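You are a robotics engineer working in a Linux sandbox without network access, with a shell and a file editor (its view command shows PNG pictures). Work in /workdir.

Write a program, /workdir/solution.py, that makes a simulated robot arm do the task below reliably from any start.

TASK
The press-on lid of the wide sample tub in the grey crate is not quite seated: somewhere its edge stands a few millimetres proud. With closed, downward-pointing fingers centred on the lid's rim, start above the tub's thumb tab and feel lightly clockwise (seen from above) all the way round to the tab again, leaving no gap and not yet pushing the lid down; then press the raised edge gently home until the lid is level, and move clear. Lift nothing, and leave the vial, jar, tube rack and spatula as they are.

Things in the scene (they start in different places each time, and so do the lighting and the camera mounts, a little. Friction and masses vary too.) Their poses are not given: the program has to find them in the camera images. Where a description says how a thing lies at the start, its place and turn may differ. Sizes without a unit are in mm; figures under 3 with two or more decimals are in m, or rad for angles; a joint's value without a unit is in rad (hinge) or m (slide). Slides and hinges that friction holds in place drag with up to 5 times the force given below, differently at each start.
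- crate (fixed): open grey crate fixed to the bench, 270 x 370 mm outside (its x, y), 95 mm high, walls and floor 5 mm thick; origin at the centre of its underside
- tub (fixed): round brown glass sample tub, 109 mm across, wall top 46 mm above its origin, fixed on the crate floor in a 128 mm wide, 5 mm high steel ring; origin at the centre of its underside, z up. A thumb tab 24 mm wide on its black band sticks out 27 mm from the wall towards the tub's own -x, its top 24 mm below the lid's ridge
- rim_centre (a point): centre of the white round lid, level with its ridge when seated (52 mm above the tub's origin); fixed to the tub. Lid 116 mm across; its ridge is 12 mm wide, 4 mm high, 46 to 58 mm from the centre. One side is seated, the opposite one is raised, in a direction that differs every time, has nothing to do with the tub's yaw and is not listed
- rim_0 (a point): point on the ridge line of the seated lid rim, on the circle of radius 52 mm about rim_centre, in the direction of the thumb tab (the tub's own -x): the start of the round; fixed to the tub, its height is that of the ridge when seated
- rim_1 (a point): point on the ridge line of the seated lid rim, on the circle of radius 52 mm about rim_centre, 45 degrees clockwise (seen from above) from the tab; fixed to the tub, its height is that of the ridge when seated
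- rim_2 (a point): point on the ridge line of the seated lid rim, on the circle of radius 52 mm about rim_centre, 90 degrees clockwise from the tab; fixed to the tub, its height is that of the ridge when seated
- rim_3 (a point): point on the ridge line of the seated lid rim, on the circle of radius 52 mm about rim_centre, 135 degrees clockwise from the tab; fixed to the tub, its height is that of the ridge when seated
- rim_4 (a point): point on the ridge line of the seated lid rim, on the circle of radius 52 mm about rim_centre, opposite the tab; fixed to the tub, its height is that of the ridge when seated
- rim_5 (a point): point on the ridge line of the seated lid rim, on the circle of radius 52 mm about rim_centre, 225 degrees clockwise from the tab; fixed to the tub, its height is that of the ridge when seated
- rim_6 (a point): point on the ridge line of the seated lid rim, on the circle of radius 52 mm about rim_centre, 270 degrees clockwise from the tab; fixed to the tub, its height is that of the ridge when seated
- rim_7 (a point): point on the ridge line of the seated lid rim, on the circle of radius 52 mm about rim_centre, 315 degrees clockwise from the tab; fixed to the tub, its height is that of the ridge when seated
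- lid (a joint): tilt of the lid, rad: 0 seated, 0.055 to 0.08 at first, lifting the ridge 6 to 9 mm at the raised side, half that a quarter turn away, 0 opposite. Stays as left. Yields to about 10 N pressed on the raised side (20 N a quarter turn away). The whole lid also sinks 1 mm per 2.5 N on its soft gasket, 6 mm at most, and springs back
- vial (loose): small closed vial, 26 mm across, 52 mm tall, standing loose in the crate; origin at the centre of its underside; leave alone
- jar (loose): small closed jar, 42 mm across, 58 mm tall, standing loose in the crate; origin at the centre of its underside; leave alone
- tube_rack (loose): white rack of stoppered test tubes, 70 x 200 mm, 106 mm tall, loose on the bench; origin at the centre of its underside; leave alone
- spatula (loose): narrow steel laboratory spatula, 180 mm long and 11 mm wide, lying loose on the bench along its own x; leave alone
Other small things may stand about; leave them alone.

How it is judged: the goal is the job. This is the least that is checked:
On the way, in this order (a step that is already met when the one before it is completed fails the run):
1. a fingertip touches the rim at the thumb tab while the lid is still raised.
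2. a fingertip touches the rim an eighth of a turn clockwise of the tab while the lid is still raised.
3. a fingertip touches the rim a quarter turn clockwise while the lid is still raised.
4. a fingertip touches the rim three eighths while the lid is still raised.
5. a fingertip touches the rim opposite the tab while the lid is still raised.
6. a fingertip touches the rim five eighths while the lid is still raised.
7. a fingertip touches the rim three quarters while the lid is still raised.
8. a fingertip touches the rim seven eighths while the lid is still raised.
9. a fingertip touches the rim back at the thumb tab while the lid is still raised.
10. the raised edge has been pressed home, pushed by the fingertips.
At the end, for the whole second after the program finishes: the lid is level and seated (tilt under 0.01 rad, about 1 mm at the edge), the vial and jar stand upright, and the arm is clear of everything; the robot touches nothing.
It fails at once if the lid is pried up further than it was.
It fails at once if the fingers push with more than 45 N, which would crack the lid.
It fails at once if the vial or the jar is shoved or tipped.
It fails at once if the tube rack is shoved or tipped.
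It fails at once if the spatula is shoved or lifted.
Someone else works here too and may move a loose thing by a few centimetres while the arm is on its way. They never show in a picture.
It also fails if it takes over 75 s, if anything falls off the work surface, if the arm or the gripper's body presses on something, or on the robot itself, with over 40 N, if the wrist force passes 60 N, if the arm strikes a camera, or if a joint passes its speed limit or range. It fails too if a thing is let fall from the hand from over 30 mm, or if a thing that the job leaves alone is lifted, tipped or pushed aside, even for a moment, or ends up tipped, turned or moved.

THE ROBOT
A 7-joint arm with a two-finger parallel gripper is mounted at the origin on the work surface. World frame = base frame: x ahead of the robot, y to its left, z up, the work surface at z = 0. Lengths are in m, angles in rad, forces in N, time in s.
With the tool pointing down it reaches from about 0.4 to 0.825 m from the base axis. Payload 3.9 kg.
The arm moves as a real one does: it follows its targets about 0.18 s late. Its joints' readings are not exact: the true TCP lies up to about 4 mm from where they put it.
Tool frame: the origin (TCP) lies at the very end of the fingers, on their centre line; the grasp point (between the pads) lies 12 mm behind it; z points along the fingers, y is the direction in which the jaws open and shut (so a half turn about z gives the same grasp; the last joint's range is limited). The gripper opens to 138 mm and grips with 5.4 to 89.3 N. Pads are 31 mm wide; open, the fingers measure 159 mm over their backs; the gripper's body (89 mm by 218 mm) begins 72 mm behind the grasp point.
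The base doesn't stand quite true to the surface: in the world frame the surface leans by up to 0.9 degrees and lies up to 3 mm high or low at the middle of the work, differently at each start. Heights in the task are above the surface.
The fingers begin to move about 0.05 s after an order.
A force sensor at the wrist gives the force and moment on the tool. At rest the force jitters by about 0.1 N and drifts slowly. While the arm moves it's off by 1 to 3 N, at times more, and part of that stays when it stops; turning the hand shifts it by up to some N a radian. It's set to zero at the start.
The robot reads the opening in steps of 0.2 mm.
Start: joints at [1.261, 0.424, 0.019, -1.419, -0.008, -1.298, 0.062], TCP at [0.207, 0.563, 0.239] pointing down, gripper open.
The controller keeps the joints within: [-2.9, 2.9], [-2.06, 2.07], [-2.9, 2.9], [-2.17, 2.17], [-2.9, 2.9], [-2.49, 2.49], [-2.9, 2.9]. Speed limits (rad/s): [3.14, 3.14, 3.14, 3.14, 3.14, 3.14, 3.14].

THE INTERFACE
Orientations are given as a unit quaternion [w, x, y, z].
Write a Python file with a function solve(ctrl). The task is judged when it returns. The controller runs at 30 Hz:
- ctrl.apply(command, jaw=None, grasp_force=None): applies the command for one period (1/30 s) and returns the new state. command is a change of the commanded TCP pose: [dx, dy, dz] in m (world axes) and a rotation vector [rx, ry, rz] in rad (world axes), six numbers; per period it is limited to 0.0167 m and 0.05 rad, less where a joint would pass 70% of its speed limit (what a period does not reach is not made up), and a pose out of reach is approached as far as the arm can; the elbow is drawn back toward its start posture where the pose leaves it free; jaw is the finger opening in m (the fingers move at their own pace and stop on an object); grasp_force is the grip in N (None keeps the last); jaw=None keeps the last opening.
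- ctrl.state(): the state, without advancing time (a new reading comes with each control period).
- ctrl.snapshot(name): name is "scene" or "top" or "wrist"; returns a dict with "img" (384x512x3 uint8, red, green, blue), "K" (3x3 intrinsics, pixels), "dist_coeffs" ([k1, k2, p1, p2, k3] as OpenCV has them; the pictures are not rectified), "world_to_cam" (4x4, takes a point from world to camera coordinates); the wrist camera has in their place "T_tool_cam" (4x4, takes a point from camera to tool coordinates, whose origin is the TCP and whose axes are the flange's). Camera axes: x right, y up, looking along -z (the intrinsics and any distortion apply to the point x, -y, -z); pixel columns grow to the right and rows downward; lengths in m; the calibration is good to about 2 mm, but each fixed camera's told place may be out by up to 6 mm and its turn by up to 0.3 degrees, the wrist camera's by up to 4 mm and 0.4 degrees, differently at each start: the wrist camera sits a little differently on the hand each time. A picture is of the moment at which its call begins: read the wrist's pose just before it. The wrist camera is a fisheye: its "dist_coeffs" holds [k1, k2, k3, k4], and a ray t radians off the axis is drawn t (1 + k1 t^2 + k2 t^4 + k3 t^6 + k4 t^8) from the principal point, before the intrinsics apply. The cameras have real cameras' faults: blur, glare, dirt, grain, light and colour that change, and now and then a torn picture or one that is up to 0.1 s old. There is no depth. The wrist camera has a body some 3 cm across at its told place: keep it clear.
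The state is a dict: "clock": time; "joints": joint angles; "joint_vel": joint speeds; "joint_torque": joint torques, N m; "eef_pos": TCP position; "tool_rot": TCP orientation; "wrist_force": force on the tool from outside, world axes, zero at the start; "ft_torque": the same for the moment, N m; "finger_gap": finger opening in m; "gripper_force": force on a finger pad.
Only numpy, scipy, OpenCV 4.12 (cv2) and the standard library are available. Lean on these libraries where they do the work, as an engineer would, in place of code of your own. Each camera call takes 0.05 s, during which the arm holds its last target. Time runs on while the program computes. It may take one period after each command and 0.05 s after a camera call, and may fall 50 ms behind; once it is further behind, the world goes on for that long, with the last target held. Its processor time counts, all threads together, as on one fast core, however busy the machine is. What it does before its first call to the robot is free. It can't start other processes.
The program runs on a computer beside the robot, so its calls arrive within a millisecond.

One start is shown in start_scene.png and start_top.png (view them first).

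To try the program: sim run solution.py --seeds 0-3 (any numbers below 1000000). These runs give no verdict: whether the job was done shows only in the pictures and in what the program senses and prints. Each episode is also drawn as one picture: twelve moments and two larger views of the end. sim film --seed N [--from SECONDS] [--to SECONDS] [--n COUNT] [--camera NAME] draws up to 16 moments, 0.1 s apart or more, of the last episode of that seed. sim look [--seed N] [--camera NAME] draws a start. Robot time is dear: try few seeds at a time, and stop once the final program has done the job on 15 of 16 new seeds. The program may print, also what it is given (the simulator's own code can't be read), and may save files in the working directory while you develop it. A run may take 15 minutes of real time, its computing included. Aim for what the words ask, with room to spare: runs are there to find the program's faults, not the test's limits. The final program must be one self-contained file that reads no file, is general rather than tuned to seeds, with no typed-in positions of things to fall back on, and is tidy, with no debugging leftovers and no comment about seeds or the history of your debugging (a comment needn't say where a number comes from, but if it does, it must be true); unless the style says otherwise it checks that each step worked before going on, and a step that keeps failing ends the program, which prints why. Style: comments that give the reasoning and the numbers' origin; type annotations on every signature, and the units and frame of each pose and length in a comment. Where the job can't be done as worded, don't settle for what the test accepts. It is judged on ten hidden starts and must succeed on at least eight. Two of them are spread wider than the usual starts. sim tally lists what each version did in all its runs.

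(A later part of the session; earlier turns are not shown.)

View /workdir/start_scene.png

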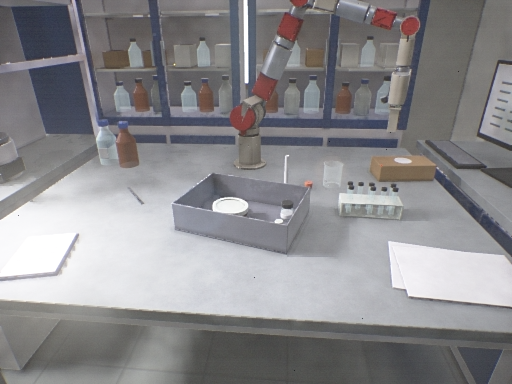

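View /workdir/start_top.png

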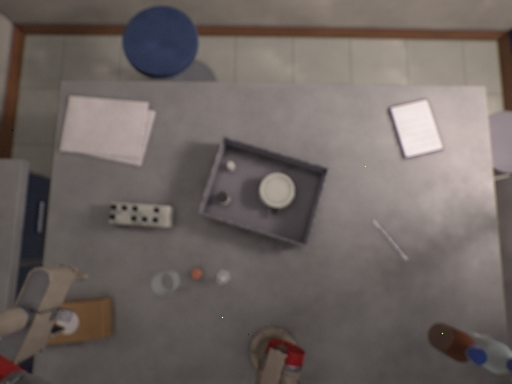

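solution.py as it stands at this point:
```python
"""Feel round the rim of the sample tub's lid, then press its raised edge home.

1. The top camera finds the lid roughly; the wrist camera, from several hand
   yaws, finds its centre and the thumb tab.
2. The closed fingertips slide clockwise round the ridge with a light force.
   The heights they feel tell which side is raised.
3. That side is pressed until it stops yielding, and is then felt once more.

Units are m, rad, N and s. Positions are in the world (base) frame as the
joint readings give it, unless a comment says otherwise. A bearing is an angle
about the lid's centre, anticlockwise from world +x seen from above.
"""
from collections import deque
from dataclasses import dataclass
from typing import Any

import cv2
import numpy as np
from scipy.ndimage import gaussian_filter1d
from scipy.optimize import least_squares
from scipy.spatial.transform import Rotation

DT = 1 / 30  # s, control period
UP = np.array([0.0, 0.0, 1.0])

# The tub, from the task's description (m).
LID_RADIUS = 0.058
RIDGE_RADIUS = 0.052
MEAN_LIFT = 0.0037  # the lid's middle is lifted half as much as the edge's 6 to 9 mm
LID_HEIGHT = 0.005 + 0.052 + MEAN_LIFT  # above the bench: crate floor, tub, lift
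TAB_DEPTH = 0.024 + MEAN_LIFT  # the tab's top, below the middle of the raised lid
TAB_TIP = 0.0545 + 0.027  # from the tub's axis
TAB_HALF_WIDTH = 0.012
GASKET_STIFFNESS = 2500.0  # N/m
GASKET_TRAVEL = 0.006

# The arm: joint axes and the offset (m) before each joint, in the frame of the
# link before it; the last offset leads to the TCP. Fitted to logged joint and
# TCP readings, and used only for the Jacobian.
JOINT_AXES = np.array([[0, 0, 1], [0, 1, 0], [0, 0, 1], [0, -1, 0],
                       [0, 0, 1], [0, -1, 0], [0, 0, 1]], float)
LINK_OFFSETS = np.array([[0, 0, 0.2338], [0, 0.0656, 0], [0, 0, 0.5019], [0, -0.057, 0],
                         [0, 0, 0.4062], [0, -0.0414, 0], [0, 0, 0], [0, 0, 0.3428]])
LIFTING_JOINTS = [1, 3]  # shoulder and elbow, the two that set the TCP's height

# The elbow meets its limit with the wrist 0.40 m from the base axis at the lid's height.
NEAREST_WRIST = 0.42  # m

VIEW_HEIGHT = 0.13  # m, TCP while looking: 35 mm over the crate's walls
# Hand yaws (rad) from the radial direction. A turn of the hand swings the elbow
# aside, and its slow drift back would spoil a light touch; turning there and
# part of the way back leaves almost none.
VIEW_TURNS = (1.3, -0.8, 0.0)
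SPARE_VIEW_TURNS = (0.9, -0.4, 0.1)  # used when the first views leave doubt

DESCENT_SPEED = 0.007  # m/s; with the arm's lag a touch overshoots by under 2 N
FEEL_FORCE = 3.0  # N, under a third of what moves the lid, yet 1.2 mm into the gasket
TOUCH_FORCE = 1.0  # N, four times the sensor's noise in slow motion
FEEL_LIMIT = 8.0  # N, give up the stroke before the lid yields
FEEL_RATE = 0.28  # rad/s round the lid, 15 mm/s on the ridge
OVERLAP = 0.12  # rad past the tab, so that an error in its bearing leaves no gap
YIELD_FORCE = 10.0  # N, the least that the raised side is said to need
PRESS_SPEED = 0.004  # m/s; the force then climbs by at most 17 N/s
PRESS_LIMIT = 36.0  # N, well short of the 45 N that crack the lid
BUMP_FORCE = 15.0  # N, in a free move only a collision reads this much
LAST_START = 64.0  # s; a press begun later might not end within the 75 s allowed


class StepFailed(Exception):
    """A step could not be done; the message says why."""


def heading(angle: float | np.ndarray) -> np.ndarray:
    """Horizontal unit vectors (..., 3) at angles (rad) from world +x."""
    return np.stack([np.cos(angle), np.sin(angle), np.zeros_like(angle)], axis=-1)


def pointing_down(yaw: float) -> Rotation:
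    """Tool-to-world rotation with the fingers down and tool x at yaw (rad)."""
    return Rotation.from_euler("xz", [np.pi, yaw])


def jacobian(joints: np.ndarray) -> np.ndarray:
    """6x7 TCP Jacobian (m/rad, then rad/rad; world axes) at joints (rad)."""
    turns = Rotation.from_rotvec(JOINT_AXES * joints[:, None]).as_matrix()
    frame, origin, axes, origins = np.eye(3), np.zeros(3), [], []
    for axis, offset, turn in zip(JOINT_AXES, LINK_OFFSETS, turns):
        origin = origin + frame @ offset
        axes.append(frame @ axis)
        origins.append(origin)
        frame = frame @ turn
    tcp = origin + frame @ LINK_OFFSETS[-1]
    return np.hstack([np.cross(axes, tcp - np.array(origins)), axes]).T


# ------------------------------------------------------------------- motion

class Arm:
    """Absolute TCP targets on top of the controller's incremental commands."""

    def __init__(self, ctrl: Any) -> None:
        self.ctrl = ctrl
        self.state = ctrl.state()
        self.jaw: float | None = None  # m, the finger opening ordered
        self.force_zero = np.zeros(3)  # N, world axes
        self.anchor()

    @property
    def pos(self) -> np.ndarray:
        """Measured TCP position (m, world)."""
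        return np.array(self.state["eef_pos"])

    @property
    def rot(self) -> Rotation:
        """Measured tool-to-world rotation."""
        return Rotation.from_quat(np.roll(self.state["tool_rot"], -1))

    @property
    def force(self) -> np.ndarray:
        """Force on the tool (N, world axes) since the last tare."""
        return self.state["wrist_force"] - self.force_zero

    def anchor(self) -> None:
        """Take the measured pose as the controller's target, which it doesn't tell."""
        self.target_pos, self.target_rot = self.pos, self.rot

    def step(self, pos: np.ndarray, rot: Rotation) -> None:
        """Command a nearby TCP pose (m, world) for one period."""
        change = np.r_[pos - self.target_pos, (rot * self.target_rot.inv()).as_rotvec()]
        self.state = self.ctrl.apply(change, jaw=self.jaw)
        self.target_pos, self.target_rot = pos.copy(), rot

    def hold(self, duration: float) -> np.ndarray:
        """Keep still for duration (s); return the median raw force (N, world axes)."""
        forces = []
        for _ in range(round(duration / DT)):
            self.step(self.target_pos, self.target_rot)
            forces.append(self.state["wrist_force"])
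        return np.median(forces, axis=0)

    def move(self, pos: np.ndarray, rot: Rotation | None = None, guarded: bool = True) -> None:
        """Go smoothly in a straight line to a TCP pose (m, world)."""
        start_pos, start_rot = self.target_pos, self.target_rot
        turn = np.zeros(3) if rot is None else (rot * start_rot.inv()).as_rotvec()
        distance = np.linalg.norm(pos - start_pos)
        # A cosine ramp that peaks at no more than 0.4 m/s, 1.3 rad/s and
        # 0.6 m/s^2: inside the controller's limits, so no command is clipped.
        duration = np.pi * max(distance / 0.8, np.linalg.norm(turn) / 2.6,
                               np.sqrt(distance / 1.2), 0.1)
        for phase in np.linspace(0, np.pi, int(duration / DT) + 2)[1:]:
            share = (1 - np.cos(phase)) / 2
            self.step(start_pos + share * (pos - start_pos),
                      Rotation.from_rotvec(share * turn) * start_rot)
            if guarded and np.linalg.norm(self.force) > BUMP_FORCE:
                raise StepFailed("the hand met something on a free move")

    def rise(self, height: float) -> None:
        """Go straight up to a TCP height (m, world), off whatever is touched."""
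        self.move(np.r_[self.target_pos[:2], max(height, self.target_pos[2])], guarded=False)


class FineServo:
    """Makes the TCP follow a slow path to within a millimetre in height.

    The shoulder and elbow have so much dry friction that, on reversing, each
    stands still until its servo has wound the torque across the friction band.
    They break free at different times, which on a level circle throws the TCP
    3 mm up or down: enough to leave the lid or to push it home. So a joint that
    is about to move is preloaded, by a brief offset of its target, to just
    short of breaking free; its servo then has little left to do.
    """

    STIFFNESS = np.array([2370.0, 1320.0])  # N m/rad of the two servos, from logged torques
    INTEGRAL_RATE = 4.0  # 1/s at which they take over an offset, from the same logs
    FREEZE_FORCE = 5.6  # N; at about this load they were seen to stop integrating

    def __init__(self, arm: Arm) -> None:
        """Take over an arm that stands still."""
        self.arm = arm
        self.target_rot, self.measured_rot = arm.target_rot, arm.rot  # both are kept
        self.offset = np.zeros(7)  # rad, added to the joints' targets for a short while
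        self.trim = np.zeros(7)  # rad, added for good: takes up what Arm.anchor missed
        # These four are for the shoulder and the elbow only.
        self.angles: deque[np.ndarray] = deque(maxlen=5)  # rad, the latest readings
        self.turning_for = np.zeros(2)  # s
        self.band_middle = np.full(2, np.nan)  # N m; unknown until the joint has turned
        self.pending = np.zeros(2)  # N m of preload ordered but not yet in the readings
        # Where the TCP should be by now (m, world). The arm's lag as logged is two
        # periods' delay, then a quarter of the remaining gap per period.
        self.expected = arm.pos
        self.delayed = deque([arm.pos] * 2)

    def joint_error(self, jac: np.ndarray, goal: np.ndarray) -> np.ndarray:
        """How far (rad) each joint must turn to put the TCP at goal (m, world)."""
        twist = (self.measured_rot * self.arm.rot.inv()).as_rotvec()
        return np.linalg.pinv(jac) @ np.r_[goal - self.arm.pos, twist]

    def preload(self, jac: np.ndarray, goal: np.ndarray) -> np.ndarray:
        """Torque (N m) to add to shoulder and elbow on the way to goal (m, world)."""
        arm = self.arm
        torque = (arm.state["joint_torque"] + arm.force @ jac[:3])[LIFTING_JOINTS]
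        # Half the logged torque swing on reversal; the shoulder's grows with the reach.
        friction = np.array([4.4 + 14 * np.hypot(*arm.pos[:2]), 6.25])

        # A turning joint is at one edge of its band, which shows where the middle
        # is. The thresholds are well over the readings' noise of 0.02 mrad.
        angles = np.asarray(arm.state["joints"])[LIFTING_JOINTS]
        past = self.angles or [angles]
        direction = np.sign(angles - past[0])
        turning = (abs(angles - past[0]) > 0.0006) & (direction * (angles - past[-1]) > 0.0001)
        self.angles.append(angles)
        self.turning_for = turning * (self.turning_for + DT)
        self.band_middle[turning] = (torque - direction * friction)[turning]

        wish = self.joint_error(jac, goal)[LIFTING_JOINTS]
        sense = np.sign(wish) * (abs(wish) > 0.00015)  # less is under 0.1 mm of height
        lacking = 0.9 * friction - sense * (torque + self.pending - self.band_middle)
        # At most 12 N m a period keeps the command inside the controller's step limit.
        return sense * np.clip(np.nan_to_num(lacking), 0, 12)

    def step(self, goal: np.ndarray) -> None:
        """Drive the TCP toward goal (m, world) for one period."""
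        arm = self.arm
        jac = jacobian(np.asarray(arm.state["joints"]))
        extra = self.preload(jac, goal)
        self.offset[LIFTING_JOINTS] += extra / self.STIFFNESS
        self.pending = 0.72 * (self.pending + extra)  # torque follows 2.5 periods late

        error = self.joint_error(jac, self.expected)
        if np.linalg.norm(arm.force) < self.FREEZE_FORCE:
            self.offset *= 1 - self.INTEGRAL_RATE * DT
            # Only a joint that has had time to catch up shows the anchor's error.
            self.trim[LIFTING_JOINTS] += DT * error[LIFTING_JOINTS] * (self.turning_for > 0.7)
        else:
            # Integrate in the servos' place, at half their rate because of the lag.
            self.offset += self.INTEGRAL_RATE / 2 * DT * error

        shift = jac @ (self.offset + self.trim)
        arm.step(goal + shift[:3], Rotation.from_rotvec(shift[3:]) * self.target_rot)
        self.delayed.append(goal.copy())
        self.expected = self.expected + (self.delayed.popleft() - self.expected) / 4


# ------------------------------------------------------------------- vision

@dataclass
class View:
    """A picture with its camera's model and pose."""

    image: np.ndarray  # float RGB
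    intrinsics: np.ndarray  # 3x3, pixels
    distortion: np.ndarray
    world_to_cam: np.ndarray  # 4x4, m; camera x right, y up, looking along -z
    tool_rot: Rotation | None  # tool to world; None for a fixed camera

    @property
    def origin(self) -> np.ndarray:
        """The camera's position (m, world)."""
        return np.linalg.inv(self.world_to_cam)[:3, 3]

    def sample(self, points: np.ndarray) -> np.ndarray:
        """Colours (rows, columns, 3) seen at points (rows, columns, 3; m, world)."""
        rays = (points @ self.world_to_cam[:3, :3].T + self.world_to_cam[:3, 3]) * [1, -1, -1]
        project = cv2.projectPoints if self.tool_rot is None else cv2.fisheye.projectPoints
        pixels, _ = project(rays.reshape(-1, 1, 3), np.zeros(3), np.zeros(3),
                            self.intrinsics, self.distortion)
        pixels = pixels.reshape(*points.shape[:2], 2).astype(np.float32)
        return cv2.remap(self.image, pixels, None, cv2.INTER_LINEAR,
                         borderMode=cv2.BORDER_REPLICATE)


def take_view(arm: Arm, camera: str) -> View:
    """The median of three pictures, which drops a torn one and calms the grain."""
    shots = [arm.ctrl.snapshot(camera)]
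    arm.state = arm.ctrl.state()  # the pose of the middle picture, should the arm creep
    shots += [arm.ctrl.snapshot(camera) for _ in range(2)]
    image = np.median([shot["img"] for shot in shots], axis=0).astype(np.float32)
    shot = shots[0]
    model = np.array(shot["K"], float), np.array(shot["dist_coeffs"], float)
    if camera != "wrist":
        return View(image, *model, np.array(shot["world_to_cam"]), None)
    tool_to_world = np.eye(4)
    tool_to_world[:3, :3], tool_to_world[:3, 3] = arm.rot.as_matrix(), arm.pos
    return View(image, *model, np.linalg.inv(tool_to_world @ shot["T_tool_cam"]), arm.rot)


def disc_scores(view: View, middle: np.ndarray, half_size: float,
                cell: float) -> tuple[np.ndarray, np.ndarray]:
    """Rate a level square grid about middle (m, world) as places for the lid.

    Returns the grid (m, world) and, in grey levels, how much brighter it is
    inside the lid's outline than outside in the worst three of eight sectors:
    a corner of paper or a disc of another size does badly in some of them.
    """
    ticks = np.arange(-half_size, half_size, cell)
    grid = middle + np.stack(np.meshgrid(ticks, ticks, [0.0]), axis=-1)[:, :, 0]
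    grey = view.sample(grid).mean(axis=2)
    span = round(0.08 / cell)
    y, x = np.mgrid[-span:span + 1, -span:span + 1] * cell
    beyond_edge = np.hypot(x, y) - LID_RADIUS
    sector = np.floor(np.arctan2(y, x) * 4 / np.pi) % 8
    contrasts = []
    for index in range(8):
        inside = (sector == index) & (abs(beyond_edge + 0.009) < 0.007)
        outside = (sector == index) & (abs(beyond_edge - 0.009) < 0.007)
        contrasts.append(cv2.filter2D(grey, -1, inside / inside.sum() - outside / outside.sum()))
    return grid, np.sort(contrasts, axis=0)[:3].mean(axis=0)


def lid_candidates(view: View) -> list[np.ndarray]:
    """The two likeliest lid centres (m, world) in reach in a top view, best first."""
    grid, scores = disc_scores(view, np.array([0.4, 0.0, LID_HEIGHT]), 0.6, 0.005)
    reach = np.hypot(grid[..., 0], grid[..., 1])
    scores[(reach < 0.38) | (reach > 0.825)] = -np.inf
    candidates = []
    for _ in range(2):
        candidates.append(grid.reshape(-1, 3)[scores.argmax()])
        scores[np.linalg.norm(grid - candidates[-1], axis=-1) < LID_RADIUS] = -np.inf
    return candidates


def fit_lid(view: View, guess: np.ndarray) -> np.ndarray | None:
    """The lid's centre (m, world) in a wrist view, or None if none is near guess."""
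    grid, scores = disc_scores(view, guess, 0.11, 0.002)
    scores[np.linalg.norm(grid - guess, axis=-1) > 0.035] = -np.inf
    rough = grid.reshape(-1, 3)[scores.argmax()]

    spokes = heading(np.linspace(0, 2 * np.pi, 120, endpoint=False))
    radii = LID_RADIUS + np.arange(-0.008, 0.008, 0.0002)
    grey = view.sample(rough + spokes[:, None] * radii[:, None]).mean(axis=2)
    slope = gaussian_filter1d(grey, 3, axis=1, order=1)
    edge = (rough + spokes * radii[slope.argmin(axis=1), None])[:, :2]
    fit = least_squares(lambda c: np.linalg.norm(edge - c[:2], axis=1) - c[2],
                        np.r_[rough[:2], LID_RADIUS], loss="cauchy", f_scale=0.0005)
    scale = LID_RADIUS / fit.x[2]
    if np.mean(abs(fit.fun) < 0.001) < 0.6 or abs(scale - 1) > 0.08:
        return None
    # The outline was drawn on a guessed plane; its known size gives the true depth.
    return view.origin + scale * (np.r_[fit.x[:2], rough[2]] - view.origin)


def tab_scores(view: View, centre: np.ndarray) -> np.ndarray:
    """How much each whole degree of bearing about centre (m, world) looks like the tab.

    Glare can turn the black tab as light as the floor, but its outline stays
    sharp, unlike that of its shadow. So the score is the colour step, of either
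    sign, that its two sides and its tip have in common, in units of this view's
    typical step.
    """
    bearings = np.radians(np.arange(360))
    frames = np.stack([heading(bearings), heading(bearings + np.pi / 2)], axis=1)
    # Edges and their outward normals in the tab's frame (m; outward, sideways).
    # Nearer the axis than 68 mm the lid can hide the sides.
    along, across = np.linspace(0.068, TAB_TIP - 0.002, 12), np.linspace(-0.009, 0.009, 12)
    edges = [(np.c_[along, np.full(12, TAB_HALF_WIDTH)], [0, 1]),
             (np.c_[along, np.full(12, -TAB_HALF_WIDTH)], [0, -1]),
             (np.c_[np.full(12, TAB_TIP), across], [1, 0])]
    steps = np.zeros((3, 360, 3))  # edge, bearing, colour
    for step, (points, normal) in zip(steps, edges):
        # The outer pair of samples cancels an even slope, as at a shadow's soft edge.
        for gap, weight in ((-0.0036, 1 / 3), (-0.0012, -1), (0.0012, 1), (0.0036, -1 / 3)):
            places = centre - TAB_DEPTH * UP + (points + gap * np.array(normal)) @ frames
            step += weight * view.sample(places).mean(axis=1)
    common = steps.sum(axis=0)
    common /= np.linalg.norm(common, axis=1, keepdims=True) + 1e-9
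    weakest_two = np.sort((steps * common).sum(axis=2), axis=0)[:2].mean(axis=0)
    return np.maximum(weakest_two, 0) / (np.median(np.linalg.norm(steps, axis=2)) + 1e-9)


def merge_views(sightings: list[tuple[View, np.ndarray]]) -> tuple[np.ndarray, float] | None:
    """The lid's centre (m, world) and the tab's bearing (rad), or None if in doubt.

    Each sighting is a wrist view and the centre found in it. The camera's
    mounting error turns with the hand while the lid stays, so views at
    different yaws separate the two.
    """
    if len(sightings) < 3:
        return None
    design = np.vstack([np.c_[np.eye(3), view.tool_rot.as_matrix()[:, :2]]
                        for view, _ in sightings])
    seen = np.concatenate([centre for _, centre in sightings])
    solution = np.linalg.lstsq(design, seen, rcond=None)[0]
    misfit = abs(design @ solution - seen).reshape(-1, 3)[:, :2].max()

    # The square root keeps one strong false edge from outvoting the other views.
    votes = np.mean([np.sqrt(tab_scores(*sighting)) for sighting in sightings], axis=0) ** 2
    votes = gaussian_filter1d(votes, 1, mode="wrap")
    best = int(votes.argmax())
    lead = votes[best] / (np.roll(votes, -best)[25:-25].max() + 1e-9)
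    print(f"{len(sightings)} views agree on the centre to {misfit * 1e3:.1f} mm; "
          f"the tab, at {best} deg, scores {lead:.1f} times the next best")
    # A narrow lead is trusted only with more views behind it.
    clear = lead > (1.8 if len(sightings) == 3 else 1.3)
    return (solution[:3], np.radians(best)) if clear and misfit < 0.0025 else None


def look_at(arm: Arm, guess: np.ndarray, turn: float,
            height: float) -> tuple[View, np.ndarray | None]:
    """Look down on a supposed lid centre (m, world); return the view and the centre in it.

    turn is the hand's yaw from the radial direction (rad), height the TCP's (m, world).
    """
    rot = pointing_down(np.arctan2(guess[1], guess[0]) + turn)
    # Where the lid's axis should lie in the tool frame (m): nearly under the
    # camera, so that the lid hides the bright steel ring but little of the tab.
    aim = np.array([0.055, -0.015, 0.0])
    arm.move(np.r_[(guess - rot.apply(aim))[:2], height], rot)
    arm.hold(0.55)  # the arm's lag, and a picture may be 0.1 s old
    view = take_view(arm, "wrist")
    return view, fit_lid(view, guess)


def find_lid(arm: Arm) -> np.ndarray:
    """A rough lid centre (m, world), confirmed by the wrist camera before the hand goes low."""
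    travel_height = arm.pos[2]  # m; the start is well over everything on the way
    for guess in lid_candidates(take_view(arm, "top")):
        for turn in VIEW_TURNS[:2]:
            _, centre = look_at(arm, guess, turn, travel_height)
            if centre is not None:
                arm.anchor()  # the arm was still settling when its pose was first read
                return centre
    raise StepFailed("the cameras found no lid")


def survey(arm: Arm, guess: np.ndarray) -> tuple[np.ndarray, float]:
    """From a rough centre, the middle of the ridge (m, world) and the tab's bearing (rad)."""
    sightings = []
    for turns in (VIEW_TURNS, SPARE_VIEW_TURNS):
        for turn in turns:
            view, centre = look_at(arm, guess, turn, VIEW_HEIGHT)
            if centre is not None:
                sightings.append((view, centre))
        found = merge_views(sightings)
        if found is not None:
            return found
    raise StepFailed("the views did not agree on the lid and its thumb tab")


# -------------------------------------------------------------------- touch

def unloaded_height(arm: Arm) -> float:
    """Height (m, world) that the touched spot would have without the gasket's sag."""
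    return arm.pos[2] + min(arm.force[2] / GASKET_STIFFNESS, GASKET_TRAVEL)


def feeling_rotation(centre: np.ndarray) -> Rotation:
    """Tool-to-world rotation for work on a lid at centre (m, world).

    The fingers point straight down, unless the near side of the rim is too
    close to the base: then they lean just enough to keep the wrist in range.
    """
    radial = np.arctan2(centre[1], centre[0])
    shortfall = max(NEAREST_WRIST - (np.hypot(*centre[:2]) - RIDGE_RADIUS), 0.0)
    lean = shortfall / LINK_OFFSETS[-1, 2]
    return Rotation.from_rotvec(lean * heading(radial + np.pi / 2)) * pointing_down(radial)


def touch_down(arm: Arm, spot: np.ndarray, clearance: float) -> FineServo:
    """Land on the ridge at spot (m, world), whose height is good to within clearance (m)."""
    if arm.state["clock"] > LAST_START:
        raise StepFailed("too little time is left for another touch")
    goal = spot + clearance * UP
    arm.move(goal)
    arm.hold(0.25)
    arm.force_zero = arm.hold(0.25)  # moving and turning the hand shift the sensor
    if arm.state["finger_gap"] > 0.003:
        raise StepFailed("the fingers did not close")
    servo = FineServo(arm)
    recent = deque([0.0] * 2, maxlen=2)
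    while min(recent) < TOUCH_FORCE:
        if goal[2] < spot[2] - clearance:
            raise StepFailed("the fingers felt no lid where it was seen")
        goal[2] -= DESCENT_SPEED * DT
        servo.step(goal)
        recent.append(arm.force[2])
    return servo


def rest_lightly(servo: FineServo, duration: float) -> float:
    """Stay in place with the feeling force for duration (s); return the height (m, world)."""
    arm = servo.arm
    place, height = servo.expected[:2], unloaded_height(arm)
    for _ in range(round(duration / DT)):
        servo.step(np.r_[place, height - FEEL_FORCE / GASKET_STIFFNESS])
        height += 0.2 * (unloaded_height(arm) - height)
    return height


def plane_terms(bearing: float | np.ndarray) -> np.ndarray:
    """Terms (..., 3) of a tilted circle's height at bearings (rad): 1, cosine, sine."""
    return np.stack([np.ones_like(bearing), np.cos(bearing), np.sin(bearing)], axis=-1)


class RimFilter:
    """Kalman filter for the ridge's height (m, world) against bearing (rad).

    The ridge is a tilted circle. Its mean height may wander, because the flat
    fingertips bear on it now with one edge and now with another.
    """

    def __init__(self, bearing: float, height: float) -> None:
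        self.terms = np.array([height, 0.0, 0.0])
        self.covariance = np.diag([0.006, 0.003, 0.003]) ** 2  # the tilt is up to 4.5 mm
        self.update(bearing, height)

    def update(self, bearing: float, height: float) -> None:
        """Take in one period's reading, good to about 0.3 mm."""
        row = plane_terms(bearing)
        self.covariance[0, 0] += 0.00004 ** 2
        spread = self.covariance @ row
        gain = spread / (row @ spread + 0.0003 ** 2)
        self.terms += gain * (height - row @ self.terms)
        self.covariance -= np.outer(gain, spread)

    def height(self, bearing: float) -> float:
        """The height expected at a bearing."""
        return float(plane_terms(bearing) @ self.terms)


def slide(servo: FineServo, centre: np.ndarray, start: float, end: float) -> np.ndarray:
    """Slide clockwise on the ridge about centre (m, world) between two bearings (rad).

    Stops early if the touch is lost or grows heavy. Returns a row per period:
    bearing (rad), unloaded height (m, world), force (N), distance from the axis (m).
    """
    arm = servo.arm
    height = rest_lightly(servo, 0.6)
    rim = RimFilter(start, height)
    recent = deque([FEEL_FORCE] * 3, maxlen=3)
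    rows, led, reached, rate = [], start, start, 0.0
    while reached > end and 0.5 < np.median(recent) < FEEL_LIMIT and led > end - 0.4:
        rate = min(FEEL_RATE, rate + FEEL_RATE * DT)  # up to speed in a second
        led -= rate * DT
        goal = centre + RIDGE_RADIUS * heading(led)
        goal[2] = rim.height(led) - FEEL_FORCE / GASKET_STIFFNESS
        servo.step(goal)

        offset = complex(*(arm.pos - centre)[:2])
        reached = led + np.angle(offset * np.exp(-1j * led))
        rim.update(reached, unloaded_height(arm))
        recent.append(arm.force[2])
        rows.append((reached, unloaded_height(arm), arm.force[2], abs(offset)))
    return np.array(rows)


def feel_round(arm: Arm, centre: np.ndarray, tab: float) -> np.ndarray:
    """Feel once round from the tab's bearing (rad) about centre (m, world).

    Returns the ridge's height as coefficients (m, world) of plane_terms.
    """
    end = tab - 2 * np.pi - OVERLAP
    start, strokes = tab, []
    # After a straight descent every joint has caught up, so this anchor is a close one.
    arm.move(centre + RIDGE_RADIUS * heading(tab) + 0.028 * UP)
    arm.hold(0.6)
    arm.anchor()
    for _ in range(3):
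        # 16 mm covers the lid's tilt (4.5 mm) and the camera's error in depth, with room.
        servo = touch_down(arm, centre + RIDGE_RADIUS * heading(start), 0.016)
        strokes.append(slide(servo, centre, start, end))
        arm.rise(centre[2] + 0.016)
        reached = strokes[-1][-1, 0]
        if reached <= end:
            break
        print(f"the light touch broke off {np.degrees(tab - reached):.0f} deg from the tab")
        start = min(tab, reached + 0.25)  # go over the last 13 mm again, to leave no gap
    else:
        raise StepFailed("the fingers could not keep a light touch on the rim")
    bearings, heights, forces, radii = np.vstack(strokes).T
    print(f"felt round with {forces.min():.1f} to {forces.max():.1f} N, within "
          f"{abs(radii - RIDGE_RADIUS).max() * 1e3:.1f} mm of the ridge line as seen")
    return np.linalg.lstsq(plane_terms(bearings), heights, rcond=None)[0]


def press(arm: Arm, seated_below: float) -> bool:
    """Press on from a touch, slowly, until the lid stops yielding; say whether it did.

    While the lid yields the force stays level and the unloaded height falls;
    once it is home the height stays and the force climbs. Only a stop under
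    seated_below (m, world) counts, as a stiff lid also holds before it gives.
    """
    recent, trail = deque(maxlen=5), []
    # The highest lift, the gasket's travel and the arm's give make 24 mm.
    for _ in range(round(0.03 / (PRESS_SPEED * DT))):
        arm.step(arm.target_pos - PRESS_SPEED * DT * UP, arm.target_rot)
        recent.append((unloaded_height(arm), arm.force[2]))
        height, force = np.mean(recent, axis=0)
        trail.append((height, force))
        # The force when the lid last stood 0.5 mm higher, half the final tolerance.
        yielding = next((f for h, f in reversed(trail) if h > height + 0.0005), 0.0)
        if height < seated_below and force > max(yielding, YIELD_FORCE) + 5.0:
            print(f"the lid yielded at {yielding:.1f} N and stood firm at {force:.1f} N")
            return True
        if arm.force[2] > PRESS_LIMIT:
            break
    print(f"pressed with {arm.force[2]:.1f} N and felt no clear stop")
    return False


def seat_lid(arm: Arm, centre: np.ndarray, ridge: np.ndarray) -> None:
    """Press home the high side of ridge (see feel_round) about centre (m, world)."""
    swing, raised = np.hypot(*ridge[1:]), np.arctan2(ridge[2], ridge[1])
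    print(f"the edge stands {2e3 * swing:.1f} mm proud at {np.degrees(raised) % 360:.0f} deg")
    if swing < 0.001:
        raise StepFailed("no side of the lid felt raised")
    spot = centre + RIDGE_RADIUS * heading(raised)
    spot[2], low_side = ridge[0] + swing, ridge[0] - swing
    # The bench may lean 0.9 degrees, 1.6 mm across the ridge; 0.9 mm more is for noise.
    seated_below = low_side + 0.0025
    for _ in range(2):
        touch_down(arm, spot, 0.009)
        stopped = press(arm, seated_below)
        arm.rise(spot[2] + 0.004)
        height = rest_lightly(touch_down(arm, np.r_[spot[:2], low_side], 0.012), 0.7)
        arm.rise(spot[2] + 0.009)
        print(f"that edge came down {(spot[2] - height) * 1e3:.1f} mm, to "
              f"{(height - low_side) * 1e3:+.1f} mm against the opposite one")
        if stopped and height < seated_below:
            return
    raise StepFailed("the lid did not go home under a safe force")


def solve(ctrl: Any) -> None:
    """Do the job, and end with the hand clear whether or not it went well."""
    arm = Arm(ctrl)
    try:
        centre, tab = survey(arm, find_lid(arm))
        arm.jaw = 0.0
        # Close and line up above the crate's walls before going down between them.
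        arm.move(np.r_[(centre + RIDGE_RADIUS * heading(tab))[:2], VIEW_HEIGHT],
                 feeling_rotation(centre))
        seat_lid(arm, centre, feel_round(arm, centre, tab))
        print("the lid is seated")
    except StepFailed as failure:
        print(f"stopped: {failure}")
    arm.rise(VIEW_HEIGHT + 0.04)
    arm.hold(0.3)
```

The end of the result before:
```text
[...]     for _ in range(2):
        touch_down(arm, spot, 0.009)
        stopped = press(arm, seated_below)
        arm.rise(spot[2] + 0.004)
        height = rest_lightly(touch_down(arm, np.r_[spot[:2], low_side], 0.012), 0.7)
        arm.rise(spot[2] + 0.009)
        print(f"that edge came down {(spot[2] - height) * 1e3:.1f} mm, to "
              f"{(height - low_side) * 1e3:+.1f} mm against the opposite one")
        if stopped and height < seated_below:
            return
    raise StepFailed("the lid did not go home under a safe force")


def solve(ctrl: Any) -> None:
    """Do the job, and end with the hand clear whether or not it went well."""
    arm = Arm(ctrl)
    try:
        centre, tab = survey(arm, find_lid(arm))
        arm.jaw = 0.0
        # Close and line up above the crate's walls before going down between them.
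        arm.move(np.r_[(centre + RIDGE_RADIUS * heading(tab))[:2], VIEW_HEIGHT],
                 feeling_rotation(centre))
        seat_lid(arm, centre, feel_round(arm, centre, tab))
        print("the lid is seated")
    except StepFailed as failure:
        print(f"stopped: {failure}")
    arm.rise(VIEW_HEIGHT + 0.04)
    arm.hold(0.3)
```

```bash
cd /workdir; python3 - <<'E'
s=open('solution.py').read()
def rep(a,b):
    global s
    assert s.count(a)==1,a
    s=s.replace(a,b)
rep("Fitted to logged joint and\n# TCP readings, and used only for the Jacobian.","Fitted to logged joint and\n# TCP readings.")
rep("""        if stopped and height < seated_below:
            return
""","""        if stopped and height < seated_below:
            return
        spot[2] = height
""")
rep("  # both are kept","  # held throughout")
open('solution.py','w').write(s)
E
sim run solution.py --seeds 1000-1007
```

```text
seed 1000: ran (54.02 s)
  peaks (forces smoothed over 0.04 s; joint_speed as a share of its limit): {'wrist_N': 17.05, 'joint_speed': 0.4}
  printed:
    3 views agree on the centre to 0.1 mm; the tab, at 168 deg, scores 11.1 times the next best
    felt round with 0.8 to 4.2 N, within 2.4 mm of the ridge line as seen
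    the edge stands 9.1 mm proud at 264 deg
    the lid yielded at 10.1 N and stood firm at 15.3 N
    that edge came down 8.9 mm, to +0.2 mm against the opposite one
    the lid is seated
seed 1001: ran (52.18 s)
  peaks (forces smoothed over 0.04 s; joint_speed as a share of its limit): {'wrist_N': 17.96, 'joint_speed': 0.42}
  printed:
    3 views agree on the centre to 0.1 mm; the tab, at 128 deg, scores 13.1 times the next best
    felt round with 1.8 to 4.6 N, within 2.7 mm of the ridge line as seen
    the edge stands 7.5 mm proud at 125 deg
    the lid yielded at 9.5 N and stood firm at 15.5 N
    that edge came down 7.5 mm, to +0.1 mm against the opposite one
    the lid is seated
seed 1002: ran (54.03 s, 0.05 s of it while the program computed)
  peaks (forces smoothed over 0.04 s; joint_speed as a share of its limit): {'wrist_N': 17.32, 'joint_speed': 0.42}
  printed:
    3 views agree on the centre to 0.1 mm; the tab, at 144 deg, scores 22.0 times the next best
    felt round with 2.1 to 3.9 N, within 2.8 mm of the ridge line as seen
    the edge stands 6.6 mm proud at 265 deg
    the lid yielded at 10.2 N and stood firm at 15.6 N
    that edge came down 6.8 mm, to -0.2 mm against the opposite one
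    the lid is seated
seed 1003: ran (53.08 s)
  peaks (forces smoothed over 0.04 s; joint_speed as a share of its limit): {'wrist_N': 17.57, 'joint_speed': 0.41}
  printed:
    3 views agree on the centre to 0.1 mm; the tab, at 213 deg, scores 49.6 times the next best
    felt round with 1.5 to 3.9 N, within 3.2 mm of the ridge line as seen
    the edge stands 7.2 mm proud at 262 deg
    the lid yielded at 10.2 N and stood firm at 15.5 N
    that edge came down 8.6 mm, to -1.4 mm against the opposite one
    the lid is seated
seed 1004: ran (54.25 s)
  peaks (forces smoothed over 0.04 s; joint_speed as a share of its limit): {'wrist_N': 17.13, 'joint_speed': 0.4}
  printed:
    3 views agree on the centre to 0.1 mm; the tab, at 178 deg, scores 7.2 times the next best
    felt round with 1.5 to 3.8 N, within 2.9 mm of the ridge line as seen
    the edge stands 5.0 mm proud at 260 deg
    the lid yielded at 10.1 N and stood firm at 15.3 N
    that edge came down 6.7 mm, to -1.7 mm against the opposite one
    the lid is seated
seed 1005: ran (52.98 s)
  peaks (forces smoothed over 0.04 s; joint_speed as a share of its limit): {'wrist_N': 18.41, 'joint_speed': 0.41}
  printed:
    3 views agree on the centre to 0.0 mm; the tab, at 196 deg, scores 43.8 times the next best
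    felt round with 1.7 to 3.8 N, within 2.4 mm of the ridge line as seen
    the edge stands 7.0 mm proud at 254 deg
    the lid yielded at 9.7 N and stood firm at 15.6 N
    that edge came down 8.8 mm, to -1.8 mm against the opposite one
    the lid is seated
seed 1006: ran (52.55 s)
  peaks (forces smoothed over 0.04 s; joint_speed as a share of its limit): {'wrist_N': 17.22, 'joint_speed': 0.41}
  printed:
    3 views agree on the centre to 0.1 mm; the tab, at 152 deg, scores 24.8 times the next best
    felt round with 2.0 to 4.0 N, within 2.5 mm of the ridge line as seen
    the edge stands 7.2 mm proud at 66 deg
    the lid yielded at 10.0 N and stood firm at 15.2 N
    that edge came down 6.7 mm, to +0.5 mm against the opposite one
    the lid is seated
seed 1007: ran (52.72 s)
  peaks (forces smoothed over 0.04 s; joint_speed as a share of its limit): {'wrist_N': 17.43, 'joint_speed': 0.42}
  printed:
    3 views agree on the centre to 0.1 mm; the tab, at 171 deg, scores 21.0 times the next best
    felt round with 1.9 to 4.1 N, within 2.8 mm of the ridge line as seen
    the edge stands 7.0 mm proud at 343 deg
    the lid yielded at 9.7 N and stood firm at 15.3 N
    that edge came down 7.0 mm, to -0.0 mm against the opposite one
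    the lid is seated
seed 1000 drawn, picture: /workdir/pics/film_21_1000.png
seed 1001 drawn, picture: /workdir/pics/film_21_1001.png
seed 1002 drawn, picture: /workdir/pics/film_21_1002.png
seed 1003 drawn, picture: /workdir/pics/film_21_1003.png
seed 1004 drawn, picture: /workdir/pics/film_21_1004.png
seed 1005 drawn, picture: /workdir/pics/film_21_1005.png
seed 1006 drawn, picture: /workdir/pics/film_21_1006.png
seed 1007 drawn, picture: /workdir/pics/film_21_1007.png
8 run
```

```bash
cd /workdir; sim run solution.py --seeds 52310-52317; python3 - <<'E'
import cv2,glob,numpy as np
fs=sorted(glob.glob('pics/film_*_100?.png'))+sorted(glob.glob('pics/film_*_5231?.png'))
ims=[cv2.resize(cv2.imread(f)[675:],None,fx=.55,fy=.55,interpolation=cv2.INTER_AREA) for f in fs]
ims+= [ims[0]*0]*2
cv2.imwrite('dev/m.png',np.vstack([np.hstack(ims[i:i+3]) for i in range(0,18,3)]))
E
sim tally solution.py
```

View /workdir/dev/m.png

```text
seed 52310: ran (52.93 s, 0.05 s of it while the program computed)
  peaks (forces smoothed over 0.04 s; joint_speed as a share of its limit): {'wrist_N': 16.95, 'joint_speed': 0.42}
  printed:
    3 views agree on the centre to 0.0 mm; the tab, at 208 deg, scores 4.5 times the next best
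    felt round with 2.0 to 4.1 N, within 2.8 mm of the ridge line as seen
    the edge stands 6.6 mm proud at 299 deg
    the lid yielded at 9.9 N and stood firm at 15.0 N
    that edge came down 6.8 mm, to -0.2 mm against the opposite one
    the lid is seated
seed 52311: ran (52.57 s, 0.05 s of it while the program computed)
  peaks (forces smoothed over 0.04 s; joint_speed as a share of its limit): {'wrist_N': 17.66, 'joint_speed': 0.42}
  printed:
    3 views agree on the centre to 0.0 mm; the tab, at 167 deg, scores 39.5 times the next best
    felt round with 2.0 to 4.2 N, within 2.5 mm of the ridge line as seen
    the edge stands 7.3 mm proud at 75 deg
    the lid yielded at 9.7 N and stood firm at 15.2 N
    that edge came down 8.4 mm, to -1.1 mm against the opposite one
    the lid is seated
seed 52312: ran (53.72 s)
  peaks (forces smoothed over 0.04 s; joint_speed as a share of its limit): {'wrist_N': 17.77, 'joint_speed': 0.4}
  printed:
    3 views agree on the centre to 0.1 mm; the tab, at 224 deg, scores 5.0 times the next best
    felt round with 1.9 to 3.8 N, within 3.3 mm of the ridge line as seen
    the edge stands 7.6 mm proud at 190 deg
    the lid yielded at 10.2 N and stood firm at 15.4 N
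    that edge came down 8.5 mm, to -0.9 mm against the opposite one
    the lid is seated
seed 52313: ran (51.42 s)
  peaks (forces smoothed over 0.04 s; joint_speed as a share of its limit): {'wrist_N': 18.23, 'joint_speed': 0.4}
  printed:
    3 views agree on the centre to 0.1 mm; the tab, at 179 deg, scores 80.4 times the next best
    felt round with 1.5 to 4.2 N, within 3.9 mm of the ridge line as seen
    the edge stands 6.5 mm proud at 173 deg
    the lid yielded at 10.0 N and stood firm at 15.6 N
    that edge came down 6.7 mm, to -0.2 mm against the opposite one
    the lid is seated
seed 52314: ran (53.28 s)
  peaks (forces smoothed over 0.04 s; joint_speed as a share of its limit): {'wrist_N': 17.51, 'joint_speed': 0.43}
  printed:
    3 views agree on the centre to 0.1 mm; the tab, at 157 deg, scores 33.6 times the next best
    felt round with 2.1 to 4.0 N, within 2.0 mm of the ridge line as seen
    the edge stands 8.1 mm proud at 53 deg
    the lid yielded at 9.8 N and stood firm at 15.2 N
    that edge came down 7.9 mm, to +0.2 mm against the opposite one
    the lid is seated
seed 52315: ran (54.02 s)
  peaks (forces smoothed over 0.04 s; joint_speed as a share of its limit): {'wrist_N': 15.22, 'joint_speed': 0.4}
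  printed:
    3 views agree on the centre to 0.1 mm; the tab, at 140 deg, scores 14.8 times the next best
    felt round with 2.2 to 4.2 N, within 3.0 mm of the ridge line as seen
    the edge stands 4.4 mm proud at 25 deg
    the lid yielded at 10.0 N and stood firm at 15.0 N
    that edge came down 6.6 mm, to -2.2 mm against the opposite one
    the lid is seated
seed 52316: ran (54.58 s)
  peaks (forces smoothed over 0.04 s; joint_speed as a share of its limit): {'wrist_N': 17.42, 'joint_speed': 0.4}
  printed:
    3 views agree on the centre to 0.1 mm; the tab, at 137 deg, scores 12.5 times the next best
    felt round with 1.4 to 4.1 N, within 3.6 mm of the ridge line as seen
    the edge stands 6.7 mm proud at 235 deg
    the lid yielded at 9.9 N and stood firm at 15.2 N
    that edge came down 8.3 mm, to -1.6 mm against the opposite one
    the lid is seated
seed 52317: ran (52.35 s)
  peaks (forces smoothed over 0.04 s; joint_speed as a share of its limit): {'wrist_N': 16.7, 'joint_speed': 0.4}
  printed:
    3 views agree on the centre to 0.2 mm; the tab, at 184 deg, scores 7.2 times the next best
    felt round with 1.2 to 3.9 N, within 3.5 mm of the ridge line as seen
    the edge stands 8.1 mm proud at 192 deg
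    the lid yielded at 9.9 N and stood firm at 15.1 N
    that edge came down 7.9 mm, to +0.2 mm against the opposite one
    the lid is seated
seed 52310 drawn, picture: /workdir/pics/film_29_52310.png
seed 52311 drawn, picture: /workdir/pics/film_29_52311.png
seed 52312 drawn, picture: /workdir/pics/film_29_52312.png
seed 52313 drawn, picture: /workdir/pics/film_29_52313.png
seed 52314 drawn, picture: /workdir/pics/film_29_52314.png
seed 52315 drawn, picture: /workdir/pics/film_29_52315.png
seed 52316 drawn, picture: /workdir/pics/film_29_52316.png
seed 52317 drawn, picture: /workdir/pics/film_29_52317.png
8 run
version 1, dev/probe0.py: 1 runs, on seeds 0; peak wrist force 0 N, highest fall 0 mm, largest shift of a thing to be left alone 0 mm
version 2, dev/probe1.py: 2 runs, on seeds 9,11; peak wrist force 7 N, highest fall 0 mm, largest shift of a thing to be left alone 0 mm
version 3, dev/logged.py: 2 runs, on seeds 0,9; peak wrist force 6 N, highest fall 0 mm, largest shift of a thing to be left alone 0 mm
version 4, dev/probe2.py: 1 runs, on seeds 1; peak wrist force 14 N, highest fall 0 mm, largest shift of a thing to be left alone 0 mm
version 5, dev/logged.py: 2 runs, on seeds 0,9; peak wrist force 18 N, highest fall 0 mm, largest shift of a thing to be left alone 0 mm
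version 6, dev/logged.py: 4 runs, on seeds 2,8-9,22; peak wrist force 18 N, highest fall 0 mm, largest shift of a thing to be left alone 0 mm
version 7, dev/lean.py: 1 runs, on seeds 22; peak wrist force 18 N, highest fall 0 mm, largest shift of a thing to be left alone 0 mm
version 8, solution.py as it stands: 16 runs, on seeds 1000-1007,52310-52317; peak wrist force 18 N, highest fall 0 mm, largest shift of a thing to be left alone 0 mm
```

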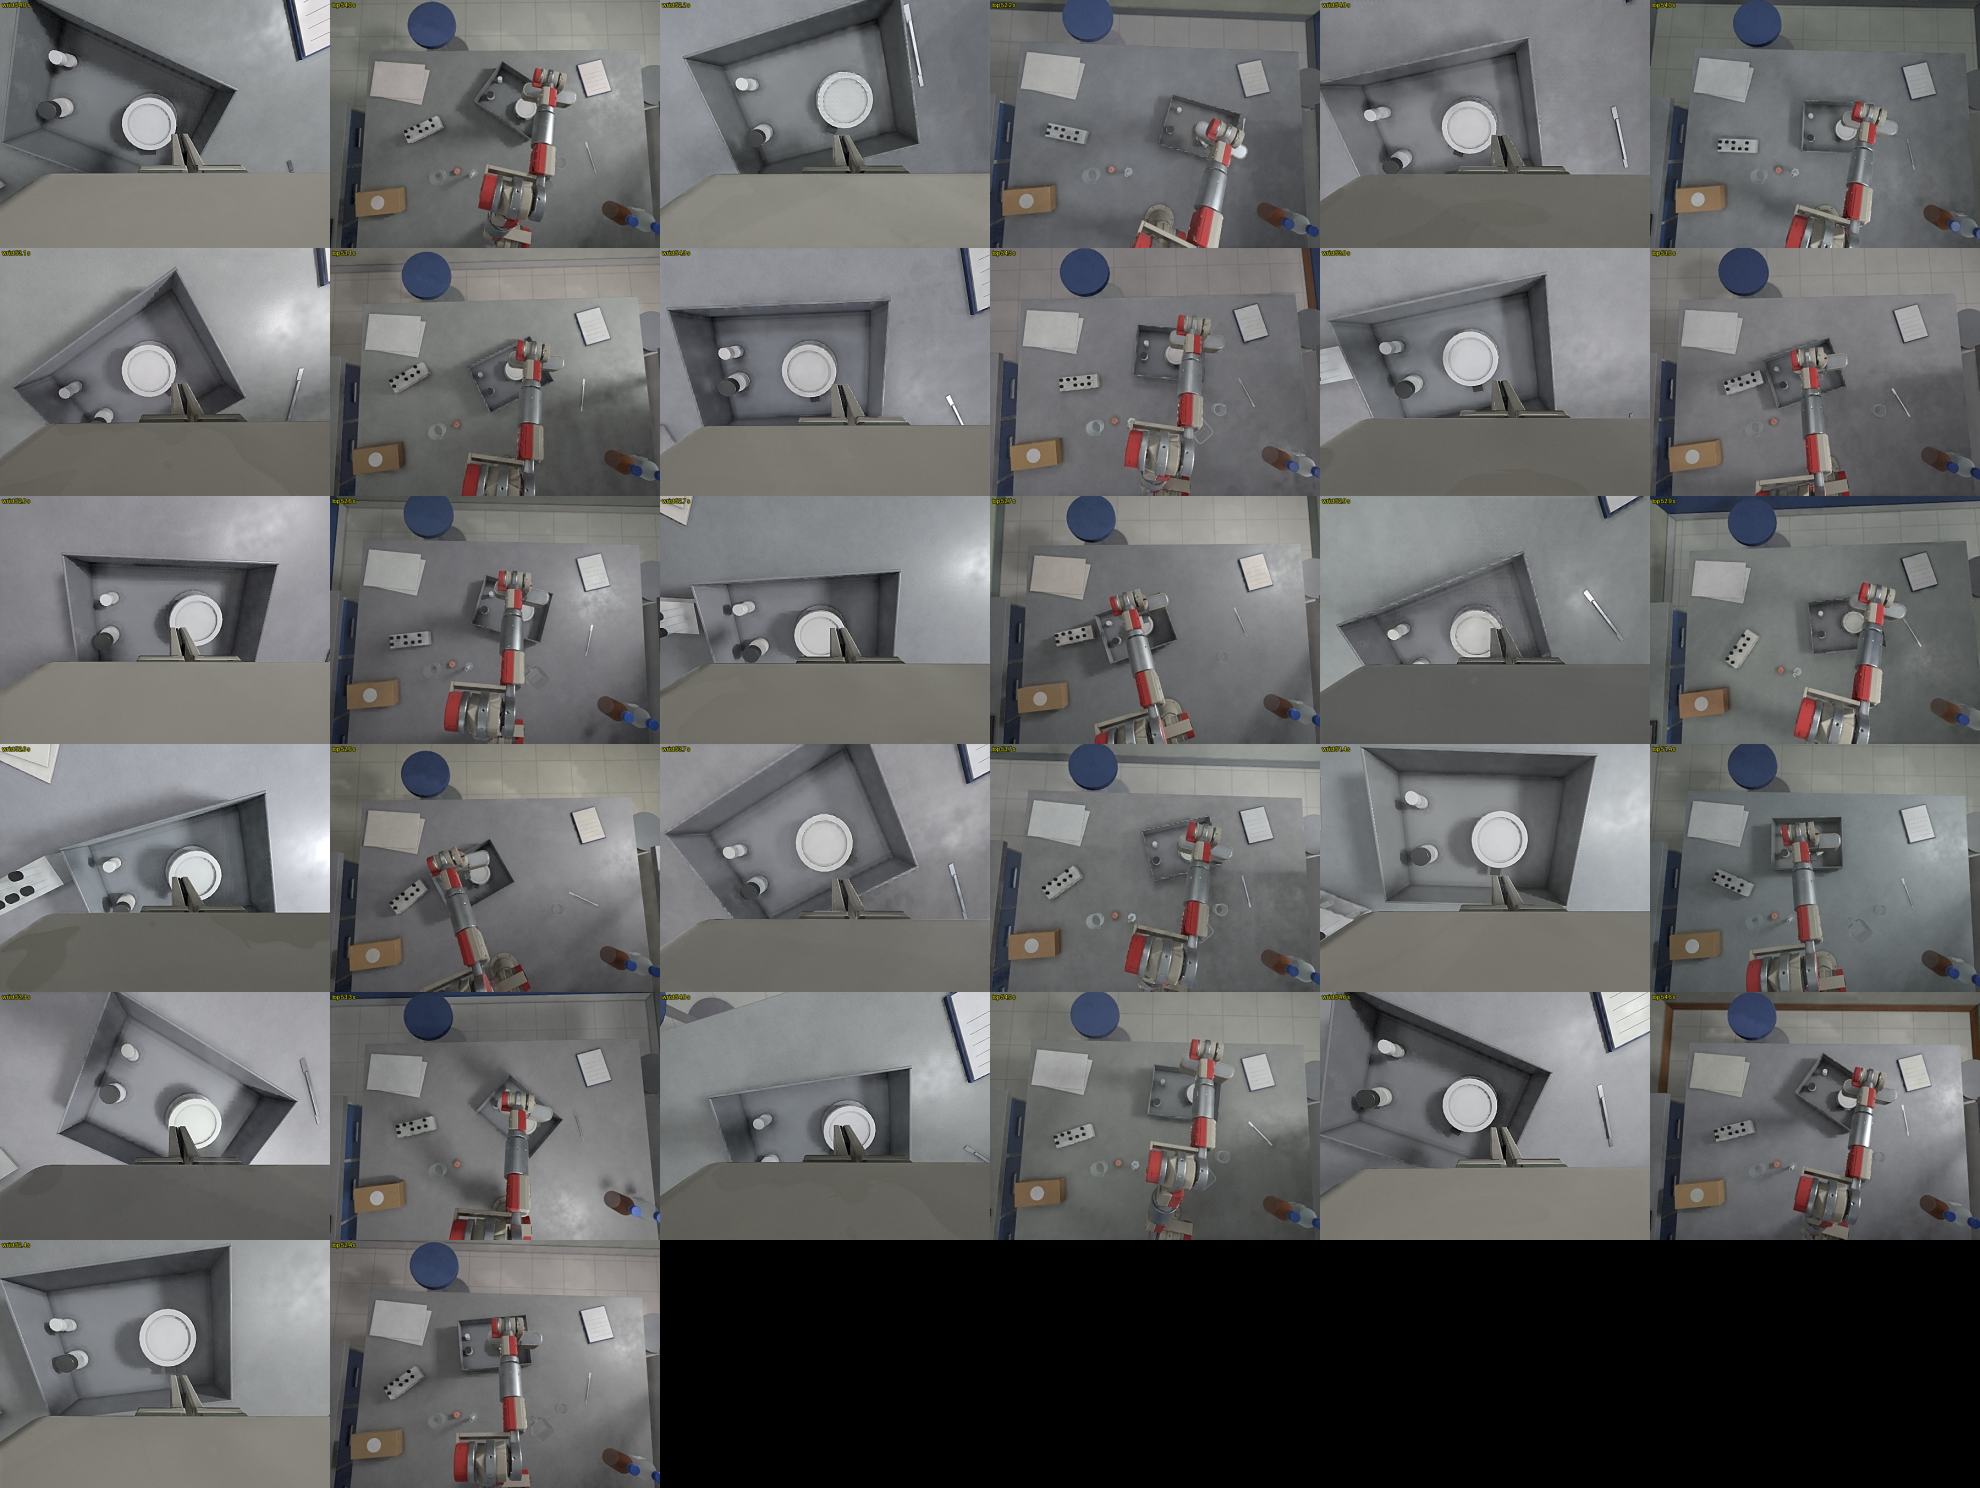

